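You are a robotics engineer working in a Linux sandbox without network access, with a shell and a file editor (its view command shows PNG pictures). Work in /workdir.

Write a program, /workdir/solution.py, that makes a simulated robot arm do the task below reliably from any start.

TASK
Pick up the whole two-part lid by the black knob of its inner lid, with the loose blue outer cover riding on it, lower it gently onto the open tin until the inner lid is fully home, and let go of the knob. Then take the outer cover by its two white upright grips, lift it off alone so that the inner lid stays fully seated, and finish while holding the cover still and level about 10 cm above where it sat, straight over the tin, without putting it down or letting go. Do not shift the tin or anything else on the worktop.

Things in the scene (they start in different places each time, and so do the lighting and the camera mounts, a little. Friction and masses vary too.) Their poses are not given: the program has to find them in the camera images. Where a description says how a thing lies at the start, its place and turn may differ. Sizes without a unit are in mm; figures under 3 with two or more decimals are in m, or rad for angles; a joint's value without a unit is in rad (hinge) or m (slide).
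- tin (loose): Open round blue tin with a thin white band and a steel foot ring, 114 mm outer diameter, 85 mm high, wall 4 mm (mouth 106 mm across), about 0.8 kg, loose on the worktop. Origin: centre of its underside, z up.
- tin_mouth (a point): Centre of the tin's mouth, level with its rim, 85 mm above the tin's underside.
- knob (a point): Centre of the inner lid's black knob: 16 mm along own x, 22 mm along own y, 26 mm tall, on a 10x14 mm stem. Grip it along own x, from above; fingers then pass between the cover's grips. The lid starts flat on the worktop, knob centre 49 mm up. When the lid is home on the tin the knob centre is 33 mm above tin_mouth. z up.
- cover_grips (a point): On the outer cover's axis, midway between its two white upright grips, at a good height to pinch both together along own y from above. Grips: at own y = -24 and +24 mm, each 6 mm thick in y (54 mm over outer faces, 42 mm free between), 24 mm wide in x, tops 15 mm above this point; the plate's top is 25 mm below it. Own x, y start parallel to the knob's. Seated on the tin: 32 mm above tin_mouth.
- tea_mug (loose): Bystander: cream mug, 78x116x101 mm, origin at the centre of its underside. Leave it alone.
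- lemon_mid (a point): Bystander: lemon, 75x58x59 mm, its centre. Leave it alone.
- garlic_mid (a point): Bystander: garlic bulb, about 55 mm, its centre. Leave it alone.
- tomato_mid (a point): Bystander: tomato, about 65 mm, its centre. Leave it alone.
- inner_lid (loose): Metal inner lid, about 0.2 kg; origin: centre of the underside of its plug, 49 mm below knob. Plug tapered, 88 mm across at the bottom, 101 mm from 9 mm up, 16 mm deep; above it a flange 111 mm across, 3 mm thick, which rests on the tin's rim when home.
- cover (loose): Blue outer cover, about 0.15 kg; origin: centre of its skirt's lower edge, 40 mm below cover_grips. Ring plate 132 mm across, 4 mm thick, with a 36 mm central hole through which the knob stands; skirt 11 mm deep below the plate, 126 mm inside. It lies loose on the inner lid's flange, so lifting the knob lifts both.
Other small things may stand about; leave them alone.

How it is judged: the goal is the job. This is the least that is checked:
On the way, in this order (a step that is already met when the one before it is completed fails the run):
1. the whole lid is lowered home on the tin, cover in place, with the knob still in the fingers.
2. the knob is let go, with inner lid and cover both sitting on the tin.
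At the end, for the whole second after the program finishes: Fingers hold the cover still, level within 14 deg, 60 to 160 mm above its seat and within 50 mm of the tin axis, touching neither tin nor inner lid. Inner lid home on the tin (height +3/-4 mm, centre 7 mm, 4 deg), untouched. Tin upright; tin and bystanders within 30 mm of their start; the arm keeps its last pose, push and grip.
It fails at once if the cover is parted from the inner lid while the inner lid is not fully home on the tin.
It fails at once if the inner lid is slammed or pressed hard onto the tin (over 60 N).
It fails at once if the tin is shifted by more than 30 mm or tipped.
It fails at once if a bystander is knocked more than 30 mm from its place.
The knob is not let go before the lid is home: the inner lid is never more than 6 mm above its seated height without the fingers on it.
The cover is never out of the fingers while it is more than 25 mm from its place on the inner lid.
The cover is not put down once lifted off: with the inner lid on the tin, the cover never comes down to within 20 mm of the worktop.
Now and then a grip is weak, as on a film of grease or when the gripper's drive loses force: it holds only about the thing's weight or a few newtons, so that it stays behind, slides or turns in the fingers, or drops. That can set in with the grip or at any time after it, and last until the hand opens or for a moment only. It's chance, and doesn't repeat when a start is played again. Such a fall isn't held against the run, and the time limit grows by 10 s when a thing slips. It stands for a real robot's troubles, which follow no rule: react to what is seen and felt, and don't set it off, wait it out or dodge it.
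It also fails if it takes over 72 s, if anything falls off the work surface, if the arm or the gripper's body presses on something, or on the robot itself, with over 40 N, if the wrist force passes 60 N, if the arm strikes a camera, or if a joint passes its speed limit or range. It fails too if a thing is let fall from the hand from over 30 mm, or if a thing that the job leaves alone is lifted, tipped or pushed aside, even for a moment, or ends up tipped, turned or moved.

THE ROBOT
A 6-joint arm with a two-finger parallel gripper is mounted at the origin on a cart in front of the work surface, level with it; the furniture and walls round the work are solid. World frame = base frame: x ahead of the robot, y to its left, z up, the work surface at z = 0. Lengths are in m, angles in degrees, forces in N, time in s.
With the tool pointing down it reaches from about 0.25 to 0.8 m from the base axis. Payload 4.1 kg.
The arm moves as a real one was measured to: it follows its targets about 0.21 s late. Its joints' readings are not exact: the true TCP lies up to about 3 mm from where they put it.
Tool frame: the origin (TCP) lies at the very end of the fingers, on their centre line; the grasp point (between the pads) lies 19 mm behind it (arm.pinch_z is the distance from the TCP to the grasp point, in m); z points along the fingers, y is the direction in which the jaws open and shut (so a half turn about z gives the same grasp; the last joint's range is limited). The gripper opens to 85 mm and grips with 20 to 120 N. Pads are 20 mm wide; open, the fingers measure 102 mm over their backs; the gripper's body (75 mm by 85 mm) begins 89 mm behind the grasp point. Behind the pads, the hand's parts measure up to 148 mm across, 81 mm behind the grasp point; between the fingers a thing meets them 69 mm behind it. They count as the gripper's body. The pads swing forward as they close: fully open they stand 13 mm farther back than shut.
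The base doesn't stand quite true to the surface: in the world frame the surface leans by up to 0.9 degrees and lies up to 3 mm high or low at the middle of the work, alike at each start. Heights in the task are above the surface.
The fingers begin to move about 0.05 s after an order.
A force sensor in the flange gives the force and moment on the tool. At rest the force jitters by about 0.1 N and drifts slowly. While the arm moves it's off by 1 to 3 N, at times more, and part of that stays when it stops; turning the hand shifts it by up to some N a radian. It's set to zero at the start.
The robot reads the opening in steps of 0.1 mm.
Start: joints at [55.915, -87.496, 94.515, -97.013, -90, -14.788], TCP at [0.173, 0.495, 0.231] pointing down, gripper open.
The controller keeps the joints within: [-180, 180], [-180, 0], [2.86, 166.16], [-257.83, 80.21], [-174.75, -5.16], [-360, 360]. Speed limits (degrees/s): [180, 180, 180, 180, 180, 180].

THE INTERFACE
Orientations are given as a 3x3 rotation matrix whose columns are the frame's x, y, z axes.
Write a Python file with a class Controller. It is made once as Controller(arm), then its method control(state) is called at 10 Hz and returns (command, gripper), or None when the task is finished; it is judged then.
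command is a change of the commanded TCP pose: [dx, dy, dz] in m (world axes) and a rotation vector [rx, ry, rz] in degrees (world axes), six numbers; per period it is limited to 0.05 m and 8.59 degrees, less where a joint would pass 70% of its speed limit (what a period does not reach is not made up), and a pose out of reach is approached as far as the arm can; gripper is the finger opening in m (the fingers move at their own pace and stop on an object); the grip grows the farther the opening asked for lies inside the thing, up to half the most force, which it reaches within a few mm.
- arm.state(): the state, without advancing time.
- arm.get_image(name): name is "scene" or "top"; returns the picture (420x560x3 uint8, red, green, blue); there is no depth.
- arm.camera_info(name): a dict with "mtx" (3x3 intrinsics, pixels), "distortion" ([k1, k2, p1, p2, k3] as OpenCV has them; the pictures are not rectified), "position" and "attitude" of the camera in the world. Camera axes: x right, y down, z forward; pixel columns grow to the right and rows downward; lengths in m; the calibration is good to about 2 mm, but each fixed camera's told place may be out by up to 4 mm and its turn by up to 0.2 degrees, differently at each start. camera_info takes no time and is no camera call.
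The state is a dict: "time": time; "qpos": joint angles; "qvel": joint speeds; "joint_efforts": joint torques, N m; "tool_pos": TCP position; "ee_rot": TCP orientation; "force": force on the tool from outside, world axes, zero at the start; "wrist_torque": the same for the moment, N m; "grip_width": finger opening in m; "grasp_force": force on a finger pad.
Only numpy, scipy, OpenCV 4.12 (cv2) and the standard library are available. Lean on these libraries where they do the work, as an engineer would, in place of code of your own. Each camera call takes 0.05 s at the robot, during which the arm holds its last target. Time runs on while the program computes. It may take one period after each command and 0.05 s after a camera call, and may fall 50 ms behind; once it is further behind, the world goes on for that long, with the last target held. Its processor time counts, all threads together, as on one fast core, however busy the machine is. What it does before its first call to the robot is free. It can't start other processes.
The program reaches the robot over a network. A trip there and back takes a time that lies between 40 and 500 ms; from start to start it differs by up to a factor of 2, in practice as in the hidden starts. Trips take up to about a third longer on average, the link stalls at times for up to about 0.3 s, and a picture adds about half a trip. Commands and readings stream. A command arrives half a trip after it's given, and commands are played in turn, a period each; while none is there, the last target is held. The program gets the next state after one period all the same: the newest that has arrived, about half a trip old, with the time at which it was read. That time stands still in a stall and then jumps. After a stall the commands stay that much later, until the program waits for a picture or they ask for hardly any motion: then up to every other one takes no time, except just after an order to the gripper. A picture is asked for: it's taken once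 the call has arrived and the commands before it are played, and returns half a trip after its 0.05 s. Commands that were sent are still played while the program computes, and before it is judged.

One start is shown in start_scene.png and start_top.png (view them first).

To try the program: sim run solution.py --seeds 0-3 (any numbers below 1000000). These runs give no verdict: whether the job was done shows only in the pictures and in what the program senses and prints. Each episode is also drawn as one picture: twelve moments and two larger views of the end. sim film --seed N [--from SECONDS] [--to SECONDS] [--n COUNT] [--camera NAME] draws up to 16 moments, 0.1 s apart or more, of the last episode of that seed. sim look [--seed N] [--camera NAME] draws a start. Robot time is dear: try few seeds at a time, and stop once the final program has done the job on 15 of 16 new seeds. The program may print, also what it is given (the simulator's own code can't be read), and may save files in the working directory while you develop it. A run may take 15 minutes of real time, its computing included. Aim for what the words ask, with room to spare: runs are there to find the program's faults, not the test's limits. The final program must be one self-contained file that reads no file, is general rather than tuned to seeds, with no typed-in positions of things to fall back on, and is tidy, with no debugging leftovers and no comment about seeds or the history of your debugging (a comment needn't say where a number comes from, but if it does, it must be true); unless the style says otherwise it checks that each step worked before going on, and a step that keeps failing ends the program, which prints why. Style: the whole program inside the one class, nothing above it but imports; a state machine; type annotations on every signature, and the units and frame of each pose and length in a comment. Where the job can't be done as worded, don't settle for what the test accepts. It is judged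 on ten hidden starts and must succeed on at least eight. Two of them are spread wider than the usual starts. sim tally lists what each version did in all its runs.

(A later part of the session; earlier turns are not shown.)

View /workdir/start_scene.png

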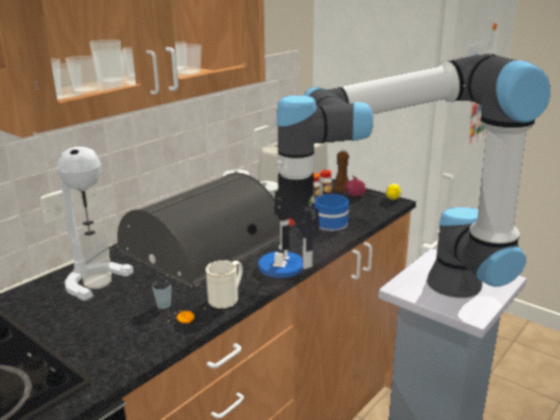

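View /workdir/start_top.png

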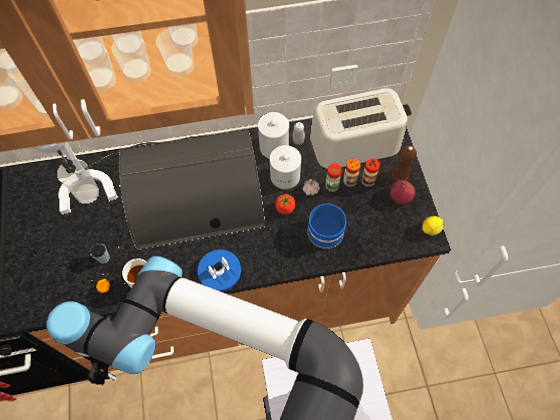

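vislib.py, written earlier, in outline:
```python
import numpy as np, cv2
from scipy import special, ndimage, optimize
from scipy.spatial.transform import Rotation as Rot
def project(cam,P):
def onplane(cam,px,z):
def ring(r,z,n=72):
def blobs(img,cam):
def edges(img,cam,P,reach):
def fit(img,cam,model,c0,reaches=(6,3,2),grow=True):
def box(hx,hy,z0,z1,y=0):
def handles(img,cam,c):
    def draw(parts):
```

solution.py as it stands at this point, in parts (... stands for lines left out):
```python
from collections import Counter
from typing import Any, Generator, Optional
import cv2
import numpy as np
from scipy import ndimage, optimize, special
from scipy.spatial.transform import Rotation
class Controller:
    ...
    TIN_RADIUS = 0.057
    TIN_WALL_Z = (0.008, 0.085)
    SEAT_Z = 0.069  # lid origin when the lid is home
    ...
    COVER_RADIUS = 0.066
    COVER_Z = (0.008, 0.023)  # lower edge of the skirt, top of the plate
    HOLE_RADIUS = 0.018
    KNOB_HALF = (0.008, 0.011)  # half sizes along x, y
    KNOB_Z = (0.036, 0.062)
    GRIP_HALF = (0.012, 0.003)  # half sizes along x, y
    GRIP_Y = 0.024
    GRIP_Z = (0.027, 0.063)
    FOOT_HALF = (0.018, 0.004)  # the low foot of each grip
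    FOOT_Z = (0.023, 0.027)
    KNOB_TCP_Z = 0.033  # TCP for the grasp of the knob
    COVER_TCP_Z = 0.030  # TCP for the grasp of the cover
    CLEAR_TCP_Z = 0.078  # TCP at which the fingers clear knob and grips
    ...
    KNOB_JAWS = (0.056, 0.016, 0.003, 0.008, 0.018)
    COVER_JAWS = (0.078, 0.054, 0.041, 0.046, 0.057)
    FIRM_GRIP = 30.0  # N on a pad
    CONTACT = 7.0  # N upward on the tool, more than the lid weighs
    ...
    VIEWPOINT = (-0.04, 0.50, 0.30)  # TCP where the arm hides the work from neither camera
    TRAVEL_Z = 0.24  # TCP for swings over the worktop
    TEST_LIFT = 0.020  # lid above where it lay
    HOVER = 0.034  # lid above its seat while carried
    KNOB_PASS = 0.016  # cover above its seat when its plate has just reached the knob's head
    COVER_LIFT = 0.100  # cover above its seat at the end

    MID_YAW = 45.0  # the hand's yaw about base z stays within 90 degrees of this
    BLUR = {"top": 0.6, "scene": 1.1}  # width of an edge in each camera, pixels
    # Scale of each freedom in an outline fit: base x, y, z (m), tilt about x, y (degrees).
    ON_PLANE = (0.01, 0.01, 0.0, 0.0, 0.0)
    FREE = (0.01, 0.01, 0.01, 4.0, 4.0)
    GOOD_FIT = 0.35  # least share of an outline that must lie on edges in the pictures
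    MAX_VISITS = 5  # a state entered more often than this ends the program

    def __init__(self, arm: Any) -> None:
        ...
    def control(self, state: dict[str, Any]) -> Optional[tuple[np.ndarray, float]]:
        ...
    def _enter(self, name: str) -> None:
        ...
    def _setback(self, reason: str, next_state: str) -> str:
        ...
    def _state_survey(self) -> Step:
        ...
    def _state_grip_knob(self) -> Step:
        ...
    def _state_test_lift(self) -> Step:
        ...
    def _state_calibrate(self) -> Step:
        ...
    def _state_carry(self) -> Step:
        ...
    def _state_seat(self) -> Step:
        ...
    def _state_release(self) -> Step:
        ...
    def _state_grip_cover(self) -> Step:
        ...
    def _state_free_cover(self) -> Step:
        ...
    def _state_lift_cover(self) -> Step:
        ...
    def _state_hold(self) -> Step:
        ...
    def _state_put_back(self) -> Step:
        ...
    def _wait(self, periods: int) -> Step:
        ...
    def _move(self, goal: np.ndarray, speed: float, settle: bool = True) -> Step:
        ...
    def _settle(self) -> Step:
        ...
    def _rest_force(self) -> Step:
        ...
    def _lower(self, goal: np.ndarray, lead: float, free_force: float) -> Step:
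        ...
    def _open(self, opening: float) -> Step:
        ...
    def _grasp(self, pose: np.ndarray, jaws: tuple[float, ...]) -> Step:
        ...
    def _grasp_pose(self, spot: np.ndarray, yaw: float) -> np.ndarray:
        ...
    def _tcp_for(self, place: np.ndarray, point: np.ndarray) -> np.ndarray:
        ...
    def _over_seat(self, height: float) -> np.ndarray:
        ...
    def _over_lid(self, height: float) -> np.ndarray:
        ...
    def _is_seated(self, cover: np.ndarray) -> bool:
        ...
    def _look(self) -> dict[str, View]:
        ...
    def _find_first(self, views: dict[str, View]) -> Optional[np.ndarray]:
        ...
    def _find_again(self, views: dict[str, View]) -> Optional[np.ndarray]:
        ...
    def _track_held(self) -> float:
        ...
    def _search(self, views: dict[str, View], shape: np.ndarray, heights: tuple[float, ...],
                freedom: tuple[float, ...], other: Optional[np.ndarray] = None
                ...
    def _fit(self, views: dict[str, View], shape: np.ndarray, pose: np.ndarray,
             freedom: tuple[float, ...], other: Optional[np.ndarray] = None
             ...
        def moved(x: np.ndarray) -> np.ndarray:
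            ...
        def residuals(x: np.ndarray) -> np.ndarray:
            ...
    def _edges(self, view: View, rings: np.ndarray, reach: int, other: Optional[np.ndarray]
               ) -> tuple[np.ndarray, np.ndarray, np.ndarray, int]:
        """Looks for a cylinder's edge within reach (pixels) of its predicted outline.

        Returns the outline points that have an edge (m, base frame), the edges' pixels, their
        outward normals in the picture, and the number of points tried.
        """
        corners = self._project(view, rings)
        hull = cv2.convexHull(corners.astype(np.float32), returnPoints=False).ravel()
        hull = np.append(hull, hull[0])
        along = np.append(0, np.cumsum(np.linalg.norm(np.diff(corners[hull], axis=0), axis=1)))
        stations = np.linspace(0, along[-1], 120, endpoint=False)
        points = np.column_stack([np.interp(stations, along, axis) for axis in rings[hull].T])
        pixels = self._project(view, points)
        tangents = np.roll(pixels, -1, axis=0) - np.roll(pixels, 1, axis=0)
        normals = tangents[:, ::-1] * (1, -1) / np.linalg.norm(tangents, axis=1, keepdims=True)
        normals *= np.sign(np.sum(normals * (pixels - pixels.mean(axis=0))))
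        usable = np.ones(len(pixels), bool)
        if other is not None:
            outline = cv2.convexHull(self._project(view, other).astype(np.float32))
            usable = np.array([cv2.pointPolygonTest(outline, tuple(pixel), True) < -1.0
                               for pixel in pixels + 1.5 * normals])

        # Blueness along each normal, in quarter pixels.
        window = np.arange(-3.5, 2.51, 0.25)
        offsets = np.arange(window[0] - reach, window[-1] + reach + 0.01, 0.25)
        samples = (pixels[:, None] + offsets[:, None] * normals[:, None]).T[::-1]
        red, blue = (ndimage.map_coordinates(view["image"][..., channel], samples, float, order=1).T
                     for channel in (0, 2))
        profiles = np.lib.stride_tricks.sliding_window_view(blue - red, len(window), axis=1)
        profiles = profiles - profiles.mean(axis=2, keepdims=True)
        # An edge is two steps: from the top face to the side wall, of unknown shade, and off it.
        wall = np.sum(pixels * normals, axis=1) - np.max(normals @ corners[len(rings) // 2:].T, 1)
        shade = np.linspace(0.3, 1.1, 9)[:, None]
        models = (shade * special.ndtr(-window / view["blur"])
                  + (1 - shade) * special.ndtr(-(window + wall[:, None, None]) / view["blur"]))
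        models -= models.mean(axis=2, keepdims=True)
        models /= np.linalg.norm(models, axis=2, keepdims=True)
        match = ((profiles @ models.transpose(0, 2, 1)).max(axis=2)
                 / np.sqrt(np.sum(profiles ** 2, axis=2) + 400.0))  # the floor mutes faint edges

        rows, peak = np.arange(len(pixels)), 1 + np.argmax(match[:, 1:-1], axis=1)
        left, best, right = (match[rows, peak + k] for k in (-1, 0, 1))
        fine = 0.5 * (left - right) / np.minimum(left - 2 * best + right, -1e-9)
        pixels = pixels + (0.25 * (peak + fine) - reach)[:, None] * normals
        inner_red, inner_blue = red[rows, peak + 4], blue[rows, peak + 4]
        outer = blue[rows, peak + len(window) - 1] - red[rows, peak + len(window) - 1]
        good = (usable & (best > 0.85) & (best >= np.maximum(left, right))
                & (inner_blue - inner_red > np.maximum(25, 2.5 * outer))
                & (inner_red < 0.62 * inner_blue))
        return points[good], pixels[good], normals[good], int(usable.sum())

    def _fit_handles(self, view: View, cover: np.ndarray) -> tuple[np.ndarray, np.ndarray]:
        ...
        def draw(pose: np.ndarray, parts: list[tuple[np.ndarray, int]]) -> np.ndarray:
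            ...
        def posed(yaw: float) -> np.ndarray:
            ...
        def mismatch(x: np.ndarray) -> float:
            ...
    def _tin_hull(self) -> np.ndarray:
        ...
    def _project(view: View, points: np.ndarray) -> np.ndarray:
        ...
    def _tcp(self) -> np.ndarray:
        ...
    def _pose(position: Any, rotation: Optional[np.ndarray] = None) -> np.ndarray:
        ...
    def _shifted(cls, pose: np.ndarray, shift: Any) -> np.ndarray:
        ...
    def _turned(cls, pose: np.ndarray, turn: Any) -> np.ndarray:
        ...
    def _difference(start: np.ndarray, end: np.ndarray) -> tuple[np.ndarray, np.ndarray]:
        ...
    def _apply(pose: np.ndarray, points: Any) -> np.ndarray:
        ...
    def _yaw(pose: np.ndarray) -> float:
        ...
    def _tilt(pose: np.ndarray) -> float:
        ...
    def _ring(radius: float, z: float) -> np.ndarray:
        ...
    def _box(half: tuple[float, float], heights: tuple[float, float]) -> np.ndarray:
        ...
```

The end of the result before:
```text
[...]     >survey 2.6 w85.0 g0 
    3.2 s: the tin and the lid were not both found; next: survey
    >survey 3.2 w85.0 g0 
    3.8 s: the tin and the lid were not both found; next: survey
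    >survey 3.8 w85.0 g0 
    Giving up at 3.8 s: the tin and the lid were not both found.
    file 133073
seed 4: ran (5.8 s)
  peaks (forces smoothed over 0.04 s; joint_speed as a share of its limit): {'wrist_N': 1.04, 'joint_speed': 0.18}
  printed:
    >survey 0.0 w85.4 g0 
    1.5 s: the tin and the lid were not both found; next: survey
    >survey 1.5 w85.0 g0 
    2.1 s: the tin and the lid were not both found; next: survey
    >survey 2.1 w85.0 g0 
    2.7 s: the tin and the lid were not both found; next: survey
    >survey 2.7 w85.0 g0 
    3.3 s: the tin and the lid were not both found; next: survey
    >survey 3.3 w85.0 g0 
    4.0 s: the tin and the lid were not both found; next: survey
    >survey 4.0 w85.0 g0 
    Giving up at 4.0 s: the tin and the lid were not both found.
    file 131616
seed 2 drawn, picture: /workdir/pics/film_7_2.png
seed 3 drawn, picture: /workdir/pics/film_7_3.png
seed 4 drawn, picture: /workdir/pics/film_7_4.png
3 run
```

```bash
cd /workdir; cat > off4.py <<'E'
import pickle,sys,time,numpy as np,cv2
from solution import Controller as C
np.set_printoptions(precision=1,suppress=True,linewidth=200)
def d(T): return np.r_[T[:3,3]*1e3,np.degrees(T[:2,2]),C._yaw(T)]
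class A:
    def __init__(s,st): s.st=st
    def state(s): return s.st
def load(f):
    rec,log=pickle.load(open(f,'rb')); return rec,log,C(A(log[0][1]))
def show(c,view,shape,T,other=None,k=6):
    e=c._edges(view,c._apply(T,shape),2,other)[1]
    u=np.round(c._project(view,T[:3,3]+[0,0,shape[:,2].mean()])[0]).astype(int)-32
    im=cv2.resize(view['image'][u[1]:u[1]+64,u[0]:u[0]+64,::-1],None,fx=k,fy=k,interpolation=0)
    for p in c._project(view,c._apply(T,shape)): cv2.circle(im,tuple(((p-u+.5)*k).astype(int)),1,(0,255,0),-1)
    for p in e: cv2.circle(im,tuple(((p-u+.5)*k).astype(int)),1,(0,0,255),-1)
    return im
if __name__=='__main__':
  rows=[]
  for f in sys.argv[1:]:
    rec,log,c=load(f); v=rec[0][2]; row=[]
    for sh in(c.tin_shape,c.cover_shape):
        T,q=c._search({'top':v['top']},sh,(0.,),c.ON_PLANE); T2,q2=c._fit({'scene':v['scene']},sh,T,(.02,.02,0,0,0)); print(d(T),q,d(T2),q2)
        row+=[show(c,v['top'],sh,T),show(c,v['scene'],sh,T2)]
    rows.append(np.hstack(row))
  cv2.imwrite('a.png',np.vstack(rows))
E
python off4.py data/r*
```

View /workdir/a.png

View /workdir/pics/film_7_2.png

```text
[457.2  90.9   0.    0.    0.    0. ] 0.45 [467.2  89.8   0.    0.    0.    0. ] 0.5333333333333333
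[ 481.7 -245.4    0.     0.     0.     0. ] 0.825 [ 495.6 -249.     0.     0.     0.     0. ] 0.65
[ 510.1 -119.2    0.     0.     0.     0. ] 0.5166666666666667 [ 516.8 -125.1    0.     0.     0.     0. ] 0.55
[437.5 129.8   0.    0.    0.    0. ] 0.9166666666666666 [446.5 124.9   0.    0.    0.    0. ] 0.8333333333333334
[ 503.8 -226.4    0.     0.     0.     0. ] 0.65 [ 492.2 -208.7    0.     0.     0.     0. ] 0.6083333333333333
[446.5 179.3   0.    0.    0.    0. ] 0.9166666666666666 [437.2 188.6   0.    0.    0.    0. ] 0.8166666666666667
```

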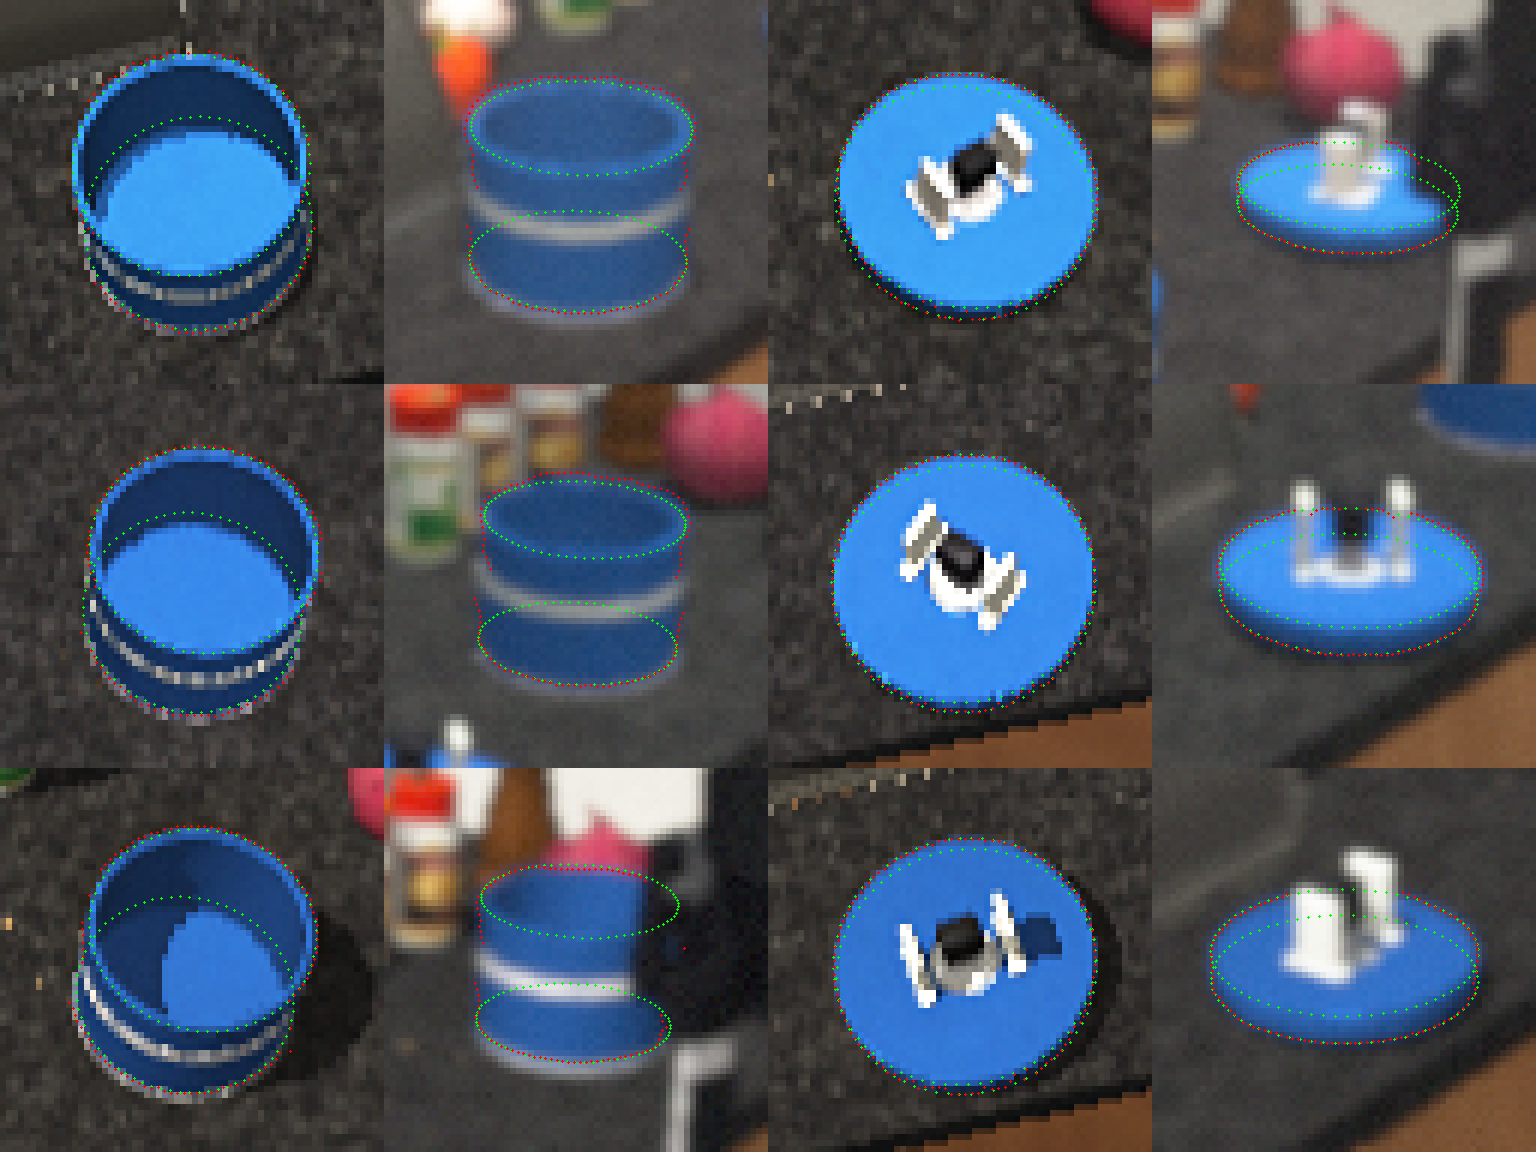

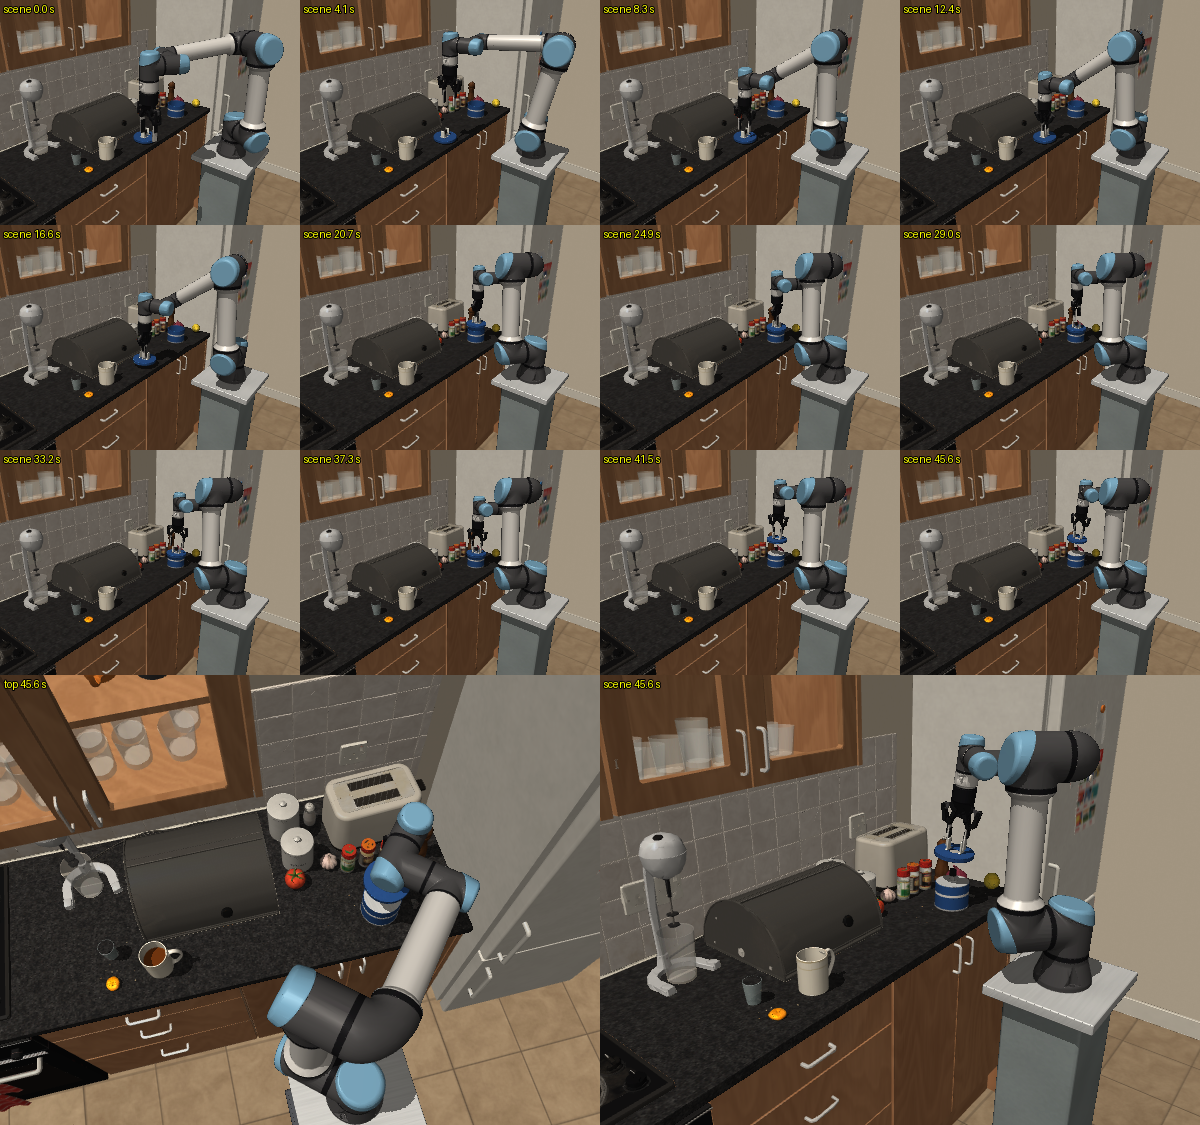

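```bash
cd /workdir; python - <<'E'
from off4 import *
rec,log,c=load('data/r148493.pkl')
L=[l for l in log if l[0] in('seat','release')]
f0=L[12][1]['force'];m0=L[12][1]['wrist_torque']
for s,st,T,w in L[12:64]: print(s,'%.2f %.1f %.1f'%(st['time'],T[2,3]*1e3,st['tool_pos'][2]*1e3),st['force']-f0,(st['wrist_torque']-m0)*100)
for s,st,T,w in log:
    if s in('free_cover','hold') or s=='grip_cover' and st['time']>35.5: print(s,'%.2f %.1f %.1f'%(st['time'],T[2,3]*1e3,st['tool_pos'][2]*1e3),st['force'],'%.1f'%(st['grip_width']*1e3))
rows=[]
for s,st,v,tin,held in rec[3:7]:
    c.tin=tin; T=c._pose(st['tool_pos'],st['ee_rot'])@held
    if s=='release': T=c._shifted(tin,(0,0,.069))
    T,q=c._fit(v,c.cover_shape,T,c.FREE,c._tin_hull())
    rows.append(np.vstack([show(c,v[k],c.cover_shape,T,c._tin_hull()) for k in v]))
cv2.imwrite('a.png',np.hstack(rows))
from vislib import onplane
r=pickle.load(open('data/p0.pkl','rb'))[0]
def ray(k,p): cam=r[k][1]; return cam['position'],onplane(cam,p,0)[0]-cam['position']
for a,b in(((248,112),(249,80)),((97,130),(160,90))):
    (p,u),(q,w)=ray('top',a),ray('scene',b); t=np.linalg.lstsq(np.c_[u,-w],q-p,rcond=None)[0]; print((p+u*t[0])*1e3,(q+w*t[1])*1e3)
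E
```

View /workdir/a.png

```text
seat 22.55 123.4 123.1 [0. 0. 0.] [0. 0. 0.]
seat 22.65 122.6 123.1 [-0.2  0.1  0.2] [-0.7 -0.5  0.2]
seat 22.75 121.8 123.0 [-0.2  0.2  0.4] [-0.4 -0.9  1. ]
seat 22.85 121.0 122.5 [-0.2  0.4  0.2] [-0.5  0.4 -0.5]
seat 22.95 120.5 121.8 [0.1 0.7 0.3] [-1.2 -1.4  0.5]
seat 23.04 119.8 121.1 [-0.4  0.8  0.4] [-0.4 -0.3 -0.6]
seat 23.15 119.1 120.4 [-0.7  0.3  1.1] [-1.  -0.7 -0.8]
seat 23.25 118.4 119.7 [-0.3  0.8  0.7] [-0.9 -1.2  0.3]
seat 23.35 117.7 119.1 [-0.5  0.9  0.8] [-1.6 -0.5  0.3]
seat 23.45 117.1 118.4 [-0.7  0.6  0.9] [-0.8 -1.2 -1.1]
seat 23.54 116.4 117.8 [-0.8  0.6  0.9] [-0.6 -1.4  0. ]
seat 23.64 115.8 117.1 [-0.7  0.7  0.4] [-2.1 -0.6 -0.7]
seat 23.75 115.1 116.4 [-0.3  0.8  1. ] [-0.4 -1.5 -1. ]
seat 23.85 114.4 115.7 [-0.6  0.1  1. ] [-1.9 -1.  -0. ]
seat 23.95 113.7 115.1 [-0.7  0.8  1.1] [-2.3 -1.  -0. ]
seat 24.05 113.1 114.4 [-0.4  0.7  0.8] [-1.4 -0.6 -0.2]
seat 24.15 112.4 113.7 [-0.2  1.   0.8] [-2.4 -1.4 -0.1]
seat 24.24 111.7 113.1 [-0.1  1.1  1. ] [-2.5 -0.8  0.5]
seat 24.35 111.1 112.3 [-0.6  0.3  1. ] [-1.8 -0.8 -0. ]
seat 24.45 110.3 111.8 [-0.2  0.5  0.8] [-1.2 -0.3  0.3]
seat 24.55 109.8 111.2 [0.1 0.5 0.8] [-3.5 -3.5  0.3]
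seat 24.65 109.2 110.6 [0.1 0.  0.8] [-5.8 -7.   0.3]
seat 24.75 108.6 109.9 [-0.4  0.2  0.5] [ -7.2 -10.1   0.3]
seat 24.85 107.9 109.4 [-0.3  0.2  0.7] [ -9.5 -11.8   1. ]
seat 24.95 107.4 108.8 [0.5 0.5 1. ] [-11.1 -16.    0.9]
seat 25.04 106.8 108.2 [0.5 0.8 1.1] [ -3.9 -27.6   3.1]
seat 25.15 106.2 107.7 [1.3 1.4 1.5] [  8.1 -45.2   4.2]
seat 25.25 105.7 107.0 [1.7 1.1 0.1] [ 19.1 -66.4   5.5]
seat 25.35 105.4 106.5 [1.5 1.2 0.1] [ 21.1 -71.5   5.5]
seat 25.45 105.4 106.0 [1.7 1.4 0.9] [ 20.6 -76.6   5.1]
seat 25.55 105.0 105.8 [0.8 1.2 4.1] [ 29.3 -57.1   6. ]
seat 25.65 104.8 105.7 [0.7 1.5 5.6] [ 36.6 -43.    5.8]
seat 25.74 104.7 105.5 [0.3 1.6 8.1] [ 44.8 -24.    6. ]
seat 25.85 104.9 105.4 [-0.2  1.6 10.1] [54.6 -3.2  6.9]
seat 25.95 104.9 105.4 [-0.2  1.9 10.5] [60.9  6.6  6.7]
seat 26.05 104.9 105.4 [ 0.1  1.7 10.2] [56.1 -0.2  6.9]
seat 26.15 104.9 105.4 [0.1 1.6 9.5] [53.5 -3.   7.5]
seat 26.25 104.9 105.4 [-0.   1.4  9.6] [52.7 -4.1  8.2]
seat 26.35 104.9 105.4 [0.1 1.3 9.6] [51.9 -5.1  6.7]
seat 26.45 104.9 105.4 [-0.1  1.1  9.4] [52.5 -6.   6.9]
release 26.81 104.9 105.4 [-0.7  1.8  9. ] [71.2 -2.5  5.4]
release 26.90 104.9 105.0 [-0.6  0.3  3.5] [-8.1 -0.1 -0.2]
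release 27.01 104.9 104.9 [-0.5  0.5  3.5] [-7.7 -0.7  0.1]
release 27.11 104.9 104.9 [-0.6  0.2  3.4] [-8.3 -1.7  0.3]
release 27.21 107.4 104.9 [-0.5  0.3  3.5] [-8.2 -1.8 -0.1]
release 27.31 113.9 105.5 [-0.7  0.6  3.4] [-8.1 -2.   0.1]
release 27.41 122.7 107.9 [-1.2  0.4  3. ] [-6.2 -2.2  0.3]
release 27.51 132.2 113.0 [-0.8  1.1  2.8] [-7.1 -1.5 -0.3]
release 27.61 141.0 120.4 [-1.3 -0.3  1.8] [-6.6 -1.6 -1.5]
release 27.71 147.5 128.9 [-0.   1.2  3.2] [-6.9 -1.3 -0.4]
release 27.81 150.0 137.1 [-0.6 -0.6  2.6] [-7.1 -1.4 -0.8]
release 27.91 150.0 143.5 [-0.5  1.   3.7] [-7.4 -1.1  0.1]
grip_cover 35.58 104.4 106.6 [0.1 0.2 0. ] 78.0
grip_cover 35.67 103.6 105.9 [0.5 0.9 0. ] 78.0
grip_cover 35.77 102.9 105.3 [1.1 0.6 0.5] 78.0
grip_cover 35.88 102.3 104.6 [0.8 0.9 0.3] 78.0
grip_cover 35.98 102.0 103.9 [ 0.6  0.7 -0. ] 78.0
grip_cover 36.08 102.0 103.2 [0.5 0.9 0. ] 78.0
grip_cover 36.17 102.0 102.6 [ 0.1  1.1 -0.2] 78.0
grip_cover 36.27 102.0 102.2 [-0.1  1.1 -0.1] 78.0
grip_cover 36.38 102.0 102.1 [-0.1  1.   0.2] 78.0
grip_cover 36.48 102.0 102.0 [0.  0.7 0.3] 78.0
grip_cover 36.58 102.0 102.0 [0.  0.9 0.2] 78.0
grip_cover 36.67 102.0 102.0 [-0.   0.6  0.2] 78.0
grip_cover 36.77 102.0 102.0 [0.  0.8 0. ] 76.6
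grip_cover 36.88 102.0 102.0 [ 0.   0.6 -0.1] 72.6
grip_cover 36.98 102.0 102.0 [-0.2  0.9  0.1] 69.6
grip_cover 37.08 102.0 102.0 [-0.   0.7 -0. ] 66.5
grip_cover 37.17 102.0 102.0 [-0.2  0.7  0.2] 63.6
grip_cover 37.27 102.0 102.0 [-0.1  0.9 -0. ] 60.6
grip_cover 37.38 102.0 102.0 [-0.3  1.   0.1] 57.6
grip_cover 37.48 102.0 102.0 [-2.8  0.3  2.2] 54.6
grip_cover 37.58 102.0 102.3 [-2.9  4.8 24.8] 52.3
grip_cover 37.59 102.0 102.6 [-1.2  1.4 13.3] 51.5
grip_cover 37.59 102.0 102.6 [-1.2  1.4 13.3] 51.5
grip_cover 37.87 102.0 102.7 [-0.2  1.4 10.5] 51.4
grip_cover 37.98 102.0 102.7 [-0.3  1.3 10.9] 51.4
free_cover 38.08 103.5 102.7 [-0.2  1.3 10.8] 51.4
free_cover 38.17 105.0 102.7 [-0.2  1.1 10.6] 51.4
free_cover 38.27 105.7 102.8 [ 0.7 -0.2  4.7] 51.4
free_cover 38.38 107.5 103.2 [ 0.1  0.4 -1.3] 51.3
free_cover 38.48 110.1 104.2 [ 0.1  0.3 -1.6] 51.3
free_cover 38.58 112.9 105.3 [ 0.2  0.5 -1.5] 51.3
free_cover 38.67 115.4 106.9 [-0.2  0.7 -1.7] 51.3
free_cover 38.77 117.3 109.1 [ 0.2  1.3 -1.9] 51.3
free_cover 38.88 118.0 111.5 [ 0.3  0.6 -1.5] 51.3
free_cover 38.98 118.0 114.0 [ 0.5  0.7 -2. ] 51.3
free_cover 39.07 118.0 115.7 [ 0.2  0.8 -1.9] 51.3
free_cover 39.17 118.0 117.0 [-0.3  0.6 -1.9] 51.3
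free_cover 39.27 118.0 117.5 [-0.2  0.8 -2.2] 51.3
free_cover 39.38 118.0 117.7 [ 0.1  0.2 -1.8] 51.3
free_cover 39.47 118.0 117.8 [-0.1  0.2 -2.4] 51.3
free_cover 39.58 118.0 117.8 [-0.1  0.1 -2.2] 51.3
free_cover 39.67 118.0 117.8 [ 0.1  0.3 -2.2] 51.3
hold 41.77 202.0 201.7 [-0.   0.7 -2.2] 51.3
hold 41.88 202.0 201.8 [ 0.5  0.6 -1.9] 51.3
hold 41.97 202.0 201.8 [ 0.2  0.6 -2.3] 51.3
hold 42.08 202.0 201.8 [-0.   0.7 -2.2] 51.3
hold 43.36 205.0 204.8 [ 0.   0.3 -1.7] 51.3
hold 43.45 205.0 204.8 [ 0.1  0.6 -1.4] 51.3
hold 43.56 205.0 204.8 [-0.   0.3 -1.6] 51.3
hold 43.66 205.0 204.8 [ 0.   0.4 -1.1] 51.3
hold 44.11 205.0 204.8 [ 0.1  0.7 -1.5] 51.3
hold 44.21 205.0 204.8 [ 0.3  0.3 -1.7] 51.3
[644.   85.2 510.5] [625.5  72.3 497.8]
[641.1 424.1 540.7] [626.8 411.6 526.8]
```

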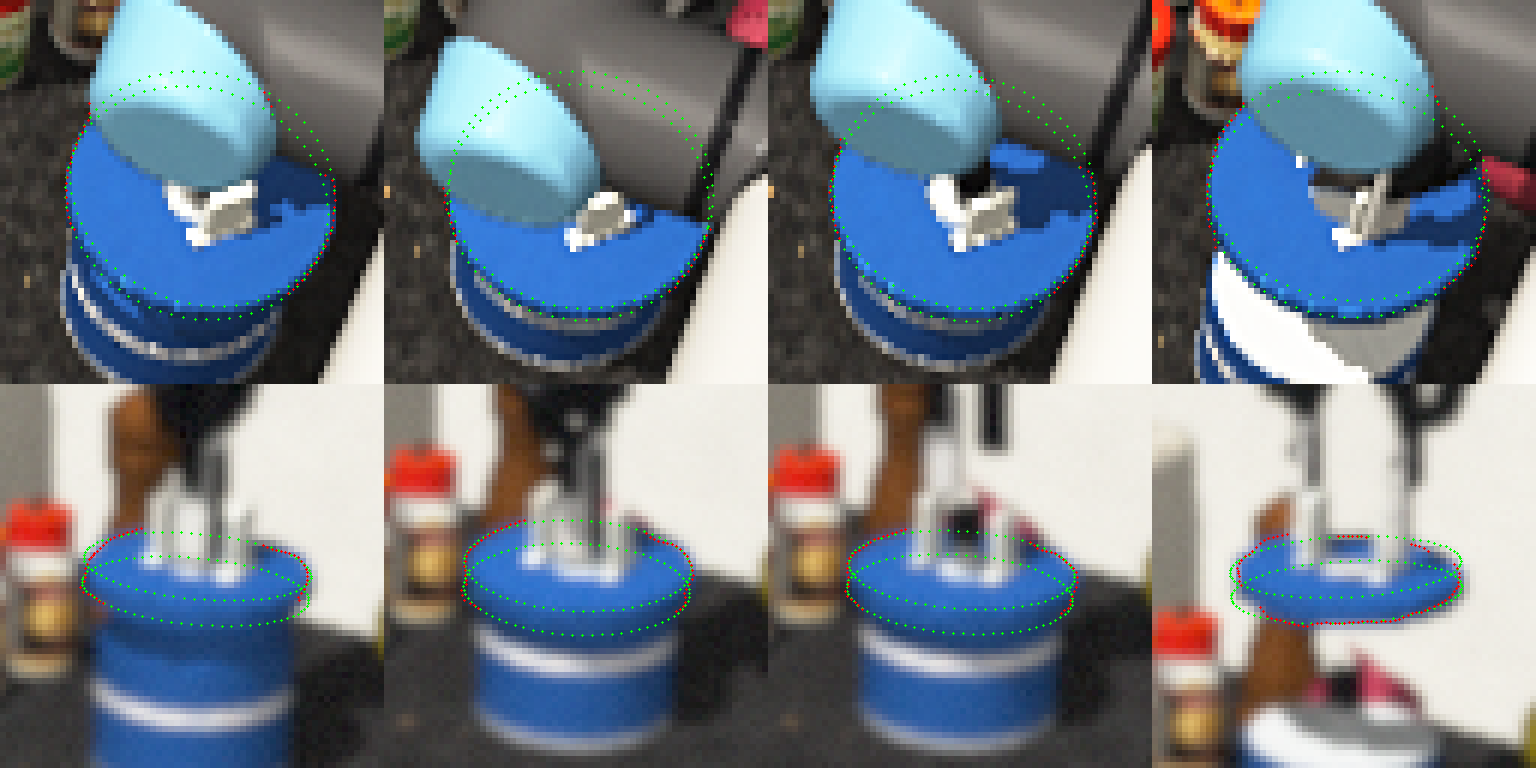

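```bash
cd /workdir; python - <<'E'
s=open('solution.py').read()
def rep(a,b):
    global s
    assert s.count(a)==1,a
    s=s.replace(a,b)
a=s.index("        # An edge is two steps"); b=s.index("        models -= models.mean")
s=s[:a]+'''        # An edge is two steps: onto a band of unknown shade, and off it. The band is either the
        # side wall below the top face or the tin's bright rim.
        wall = np.sum(pixels * normals, axis=1) - np.max(normals @ corners[len(rings) // 2:].T, 1)
        shade = np.append(np.linspace(0.3, 1.1, 9), (1.5, 2.0, 3.0))[:, None]
        band = np.where(shade > 1.2, self.RIM_PIXELS, wall[:, None, None])
        models = (shade * special.ndtr(-window / view["blur"])
                  + (1 - shade) * special.ndtr(-(window + band) / view["blur"]))
'''+s[b:]
rep("    # Scale of each freedom","    RIM_PIXELS = 1.3  # width of the tin's rim\n    # Scale of each freedom")
rep("    FREE = (","    UNTILTED = (0.01, 0.01, 0.01, 0.0, 0.0)\n    FREE = (")
open('solution.py','w').write(s)
E
cat > off5.py <<'E'
from off4 import *
import glob
def lin(v,g):
    v=dict(v); v['image']=200*(v['image']/200.)**g; return v
def res(c,view,shape,T,other=None):
    P,e,n,_=c._edges(view,c._apply(T,shape),2,other); r=np.sum((e-c._project(view,P))*n,1)
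    ang=(np.degrees(np.arctan2(-n[:,1],n[:,0]))+22.5)%360//45
    return np.round([np.median(r[ang==k]) if (ang==k).any() else np.nan for k in range(8)],1)
for g in (1,1.5,2.2):
  print('gamma',g)
  for f in glob.glob('data/r*'):
    rec,log,c=load(f); v=dict(rec[0][2]); v['scene']=lin(v['scene'],g)
    for sh in(c.tin_shape,c.cover_shape):
        T,q=c._search({'top':v['top']},sh,(0.,),c.ON_PLANE); T2,q2=c._fit({'scene':v['scene']},sh,T,(.02,.02,0,0,0)); print(d(T)[:2],'%.2f'%q,res(c,v['top'],sh,T),(d(T2)-d(T))[:2],'%.2f'%q2,res(c,v['scene'],sh,T2))
  rec,log,c=load('data/r148493.pkl')
  for s,st,v,tin,held in rec[1:7]:
    v=dict(v); v['scene']=lin(v['scene'],g)
    c.tin=tin; T=c._pose(st['tool_pos'],st['ee_rot'])@held
    if s=='release': T=c._shifted(tin,(0,0,.069))
    print(s,end=' ')
    for fr in(c.UNTILTED,c.FREE):
        T2,q=c._fit(v,c.cover_shape,T,fr,c._tin_hull()); print((d(T2)-d(T))[:5],'%.2f'%q,end=' ')
    print(res(c,v['scene'],c.cover_shape,T2,c._tin_hull()))
E
python off5.py
```

```text
gamma 1
[457.  92.] 0.79 [-0.1  0.1  0.1  0.2 -0.2  0.3  0.2  0.2] [10.7 -2.4] 0.80 [-0.2  0.5  0.4  1.1 -0.2  0.1  0.4  0.1]
[ 481.7 -245.4] 0.83 [-0.1 -0.1 -0.1 -0.  -0.3 -0.8 -0.  -0.4] [13.8 -3.5] 0.67 [ nan  nan  0.1 -0.1 -0.1  0.1  0.  -0.1]
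[ 508.2 -119.4] 0.78 [-0.   0.1  0.1  0.1 -0.1  0.2  0.1  0.3] [ 8.7 -5.7] 0.62 [-0.   1.2  1.1  0.6 -0.1  0.2  0.2  0. ]
[437.4 129.8] 0.92 [-0.2 -0.1 -0.1 -0.1 -0.1 -0.4 -0.  -0.5] [ 9.  -4.8] 0.86 [ 0.5  0.5  0.2  0.2  0.2  0.1  0.1 -0.1]
[ 503.6 -225.4] 0.84 [-0.1  0.1  0.1  0.1 -0.1  0.2  0.1  0.4] [-11.4  16.6] 0.61 [-1.3  nan -0.4 -0.3 -0.1 -0.1 -0.1 -0.3]
[446.5 179.4] 0.92 [-0.2 -0.1 -0.1 -0.2 -0.1 -0.2 -0.1 -0.3] [-9.3  9.3] 0.82 [-0.2 -0.1 -0.1 -0.3 -0.1 -0.  -0.  -0.1]
calibrate [ 3.6 -0.4 -1.7  0.   0. ] 0.70 [ 3.5 -0.3 -1.7  0.2  0.1] 0.70 [ 0.1 -0.1 -0.  -0.   0.  -0.1  0.  -0.2]
calibrate [ 3.   1.8 -1.4  0.   0. ] 0.63 [ 3.1  1.8 -1.4 -0.1 -0.1] 0.63 [ 0.1  0.1 -0.1 -0.   0.  -0.1  0.   0.1]
seat [ 3.2 -2.4 -4.4  0.   0. ] 0.41 [ 2.2 -0.5 -0.5  0.  -4.5] 0.45 [-0.9  0.1  0.  -1.3 -0.5  0.1  nan  nan]
seat [ 1.1  0.1 -1.3  0.   0. ] 0.40 [ 1.6 -0.6 -2.3 -0.9  1.9] 0.40 [-0.   0.   0.2 -0.2 -0.1  0.2  nan -0.4]
release [ 1.5  0.4 -2.4  0.   0. ] 0.53 [ 1.4  1.  -1.9  0.  -1.8] 0.54 [ 0.2 -0.   0.2 -0.3  0.1  0.1  nan -0.6]
hold [-0.7  2.   2.2  0.   0. ] 0.31 [-2.2  0.9  1.4  5.6  3.6] 0.43 [-1.   nan  0.1 -0.7 -1.  -1.7  0.  -0.2]
gamma 1.5
[457.  92.] 0.79 [-0.1  0.1  0.1  0.2 -0.2  0.3  0.2  0.2] [ 9.5 -0.8] 0.78 [-0.3  0.4  0.5  1.  -0.3  0.2  0.4  0. ]
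[ 481.7 -245.4] 0.83 [-0.1 -0.1 -0.1 -0.  -0.3 -0.8 -0.  -0.4] [13.4 -4. ] 0.64 [ nan  nan -0.1 -0.1 -0.1  0.  -0.  -0.5]
[ 508.2 -119.4] 0.78 [-0.   0.1  0.1  0.1 -0.1  0.2  0.1  0.3] [ 7.3 -3.8] 0.60 [-0.   0.9  1.3  0.8 -0.1  0.2  0.2  0.1]
[437.4 129.8] 0.92 [-0.2 -0.1 -0.1 -0.1 -0.1 -0.4 -0.  -0.5] [ 8.8 -5.2] 0.87 [ 0.2  0.3 -0.   0.   0.1  0.1  0.1 -0.4]
[ 503.6 -225.4] 0.84 [-0.1  0.1  0.1  0.1 -0.1  0.2  0.1  0.4] [-13.2  18.2] 0.68 [-1.8  nan -0.1 -0.1 -0.2  0.1 -0.  -0.4]
[446.5 179.4] 0.92 [-0.2 -0.1 -0.1 -0.2 -0.1 -0.2 -0.1 -0.3] [-8.   8.5] 0.63 [-0.3 -0.3 -0.6 -0.7 -0.5 -0.3 -0.1 -0.2]
calibrate [ 3.2 -0.4 -0.8  0.   0. ] 0.66 [ 2.9 -0.3 -1.   1.  -0.2] 0.66 [-0.6 -0.1 -0.  -0.1 -0.1 -0.1  0.  -0.3]
calibrate [ 3.   1.7 -0.7  0.   0. ] 0.61 [ 2.8  2.  -1.1  0.6 -0.6] 0.62 [-0.3 -0.2 -0.  -0.1 -0.2 -0.2  0.  -0.3]
seat [ 3.  -2.3 -3.4  0.   0. ] 0.41 [ 1.8 -0.3  0.2  0.3 -4.7] 0.46 [-0.9  0.1 -0.  -1.1 -0.6  0.1  nan -1.7]
seat [ 0.3  0.4 -0.9  0.   0. ] 0.38 [ 0.8 -0.4 -1.7 -0.3  1.5] 0.35 [-0.3  0.1  0.2 -0.3 -0.5  0.2  nan -0.8]
release [ 0.7  0.7 -2.2  0.   0. ] 0.53 [ 0.4  1.6 -0.6  0.6 -2.3] 0.54 [-0.1 -0.1  0.1 -0.5 -0.1 -0.   nan -0.9]
hold [ 0.1  1.7 -1.9  0.   0. ] 0.31 [ 0.9  1.  -4.3  4.1 -1.8] 0.44 [-0.6 -1.2  0.2 -0.5 -1.4 -1.7 -0.  -1.4]
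gamma 2.2
[457.  92.] 0.79 [-0.1  0.1  0.1  0.2 -0.2  0.3  0.2  0.2] [8.1 1.3] 0.61 [-0.3  0.8  0.7  1.1 -0.4  0.2  0.2 -0. ]
[ 481.7 -245.4] 0.83 [-0.1 -0.1 -0.1 -0.  -0.3 -0.8 -0.  -0.4] [ 27.2 -27.2] 0.42 [ nan  nan  nan  nan -0.   0.  -0.   1.2]
[ 508.2 -119.4] 0.78 [-0.   0.1  0.1  0.1 -0.1  0.2  0.1  0.3] [ 5.9 -1.6] 0.61 [-0.2  0.8  1.2  1.  -0.1  0.2  0.1  0.2]
[437.4 129.8] 0.92 [-0.2 -0.1 -0.1 -0.1 -0.1 -0.4 -0.  -0.5] [ 7.9 -4.3] 0.78 [-0.   0.2 -0.1  0.  -0.2 -0.9  0.  -1.1]
[ 503.6 -225.4] 0.84 [-0.1  0.1  0.1  0.1 -0.1  0.2  0.1  0.4] [-14.8  19.3] 0.68 [-1.6  nan  0.2  0.  -0.4  0.3  0.1 -0.3]
[446.5 179.4] 0.92 [-0.2 -0.1 -0.1 -0.2 -0.1 -0.2 -0.1 -0.3] [-8.3  6.6] 0.42 [-1.  -1.  -0.9 -0.8 -0.3  0.1 -0.1 -1.5]
calibrate [ 2.8 -0.5  0.4  0.   0. ] 0.55 [ 2.3 -0.2 -0.6  1.4 -0.9] 0.62 [-0.8  0.  -0.  -0.1 -0.2 -0.2  0.1 -1.2]
calibrate [2.2 1.6 0.4 0.  0. ] 0.53 [ 2.7  2.1 -1.3  0.8 -1.8] 0.57 [-0.6 -0.4  0.  -0.3 -0.3 -0.3  0.  -1.2]
seat [ 2.6 -2.  -2.3  0.   0. ] 0.43 [ 1.   0.1  1.4  1.3 -5. ] 0.45 [-0.8  0.1 -0.  -0.9 -0.7 -1.   nan -1.3]
seat [-0.5  0.7  0.1  0.   0. ] 0.34 [-0.5  0.4  0.   0.9  0.4] 0.34 [-0.2 -0.   0.2 -0.5 -0.7 -0.1  nan -0.6]
release [-0.7  1.5 -1.7  0.   0. ] 0.48 [-0.7  2.1  0.5  1.8 -2.8] 0.53 [-0.4 -0.1  0.1 -0.6 -0.5 -0.3  nan -0.6]
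hold [ 0.7  1.3 -1.6  0.   0. ] 0.41 [ 1.3  1.  -4.4  2.4 -2. ] 0.56 [-0.5 -0.6  0.  -0.7 -1.  -1.2  0.  -0.5]
```

```bash
cd /workdir; cat > off6.py <<'E'
exec(open('off5.py').read().split('for g in')[0])
for zlo in (.004,.006,.008):
  C.TIN_WALL_Z=(zlo,.085); print(zlo)
  for f in glob.glob('data/r*')+glob.glob('data/q*'):
    rec,log=pickle.load(open(f,'rb'))
    if '/q' in f:
        c=C(A(rec[0]['st'])); mk=lambda r:{k:dict(r[k][1],image=r[k][0],blur=c.BLUR[k],anchors=[]) for k in c.BLUR}
        v=mk(rec[0]); v2=mk(rec[-1])
    else:
        c=C(A(log[0][1])); v=rec[0][2]; v2=[r[2] for r in rec if r[0]=='release']; v2=v2[0] if v2 else None
        for w in (v,v2):
            if w:
                for k in w: w[k]['anchors']=[]; w[k]['position']=rec[-1][2][k]['position']
    T,q=c._search({'top':v['top']},c.tin_shape,(0.,),c.ON_PLANE); T2,q2=c._fit({'scene':v['scene']},c.tin_shape,T,(.02,.02,0,0,0)); print('%.2f'%q,res(c,v['top'],c.tin_shape,T),'%.2f'%q2,res(c,v['scene'],c.tin_shape,T2),end=' ')
    if v2:
        c._find_first(v)
        for k in v2: v2[k]['position']=v2[k]['position']+c.camera_shift; v2[k]['anchors']=c.anchors[k]
        S=c._shifted(c.tin,(0,0,.069)); print((d(c._fit(v2,c.cover_shape,S,c.UNTILTED,c._tin_hull())[0])-d(S))[:3],end='')
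    print()
E
python off6.py
```

```text
0.004
0.81 [-0.2 -0.  -0.  -0.  -0.1 -0.  -0.  -0.1] 0.83 [-0.2  0.  -0.2  0.5 -0.2 -0.3  0.  -0.2] 
0.82 [-0.1 -0.  -0.1  0.  -0.1 -0.1 -0.2  0.1] 0.84 [0.  0.3 0.3 0.  0.  0.1 0.2 0. ] 
0.85 [-0.  -0.1 -0.  -0.  -0.  -0.1 -0.2  0.2] 0.43 [-1.3 -1.4 -1.3 -1.  -0.1 -0.1 -0.1 -0.5] [ 3.  -1.3 -5.8]
0.82 [-0.2 -0.1 -0.1 -0.1 -0.2 -0.1 -0.3  0.1] 0.69 [-0.2 -0.2 -0.7 -0.8 -0.2 -0.2 -0.2 -0.2] [ 1.7 -0.1 -2.3]
0.78 [-0.2 -0.   0.  -0.  -0.1  0.2 -0.2  0. ] 0.75 [-0.  -0.2 -0.6 -0.6 -0.1 -0.1 -0.2 -0.2] [ 0.2  0.1 -1.5]
0.006
0.80 [-0.2 -0.   0.   0.1 -0.1  0.1  0.1  0.1] 0.82 [-0.2  0.3  0.1  0.8 -0.2 -0.1  0.2 -0. ] 
0.81 [-0.   0.   0.   0.1 -0.1  0.  -0.   0.2] 0.72 [ 0.   0.7  0.7  0.3 -0.   0.2  0.2  0.1] 
0.86 [-0.1 -0.   0.1  0.  -0.1  0.  -0.   0.3] 0.50 [-1.1 -1.2 -0.8 -0.5 -0.1 -0.1 -0.1 -0.5] [ 3.3 -1.5 -5.8]
0.82 [-0.2 -0.   0.  -0.  -0.2  0.1 -0.1  0.3] 0.82 [-0.2  0.1 -0.4 -0.3 -0.2 -0.1 -0.1 -0.2] [ 1.2  0.1 -0.7]
0.81 [-0.2  0.   0.1  0.1 -0.   0.1  0.   0.2] 0.85 [-0.1  0.  -0.2 -0.1 -0.1 -0.1 -0.1 -0.1] [-0.   0.2 -0.1]
0.008
0.79 [-0.1  0.1  0.1  0.2 -0.2  0.3  0.2  0.2] 0.80 [-0.2  0.5  0.4  1.1 -0.2  0.1  0.4  0.1] 
0.78 [-0.   0.1  0.1  0.1 -0.1  0.2  0.1  0.3] 0.62 [-0.   1.2  1.1  0.6 -0.1  0.2  0.2  0. ] 
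0.84 [-0.1  0.1  0.1  0.1 -0.1  0.2  0.1  0.4] 0.62 [-1.4  nan -0.4 -0.3 -0.  -0.1 -0.1 -0.3] [ 2.3 -0.9 -3.1]
0.82 [-0.1  0.1  0.1  0.  -0.2  0.2 -0.   0.4] 0.86 [-0.2  0.4 -0.  -0.1 -0.2  0.   0.  -0.1] [0.9 0.2 0.6]
0.82 [-0.2  0.1  0.2  0.1 -0.   0.   0.2  0.3] 0.85 [-0.1  0.2  0.1  0.2 -0.1  0.1  0.2 -0.1] [-0.2  0.2  1.1]
```

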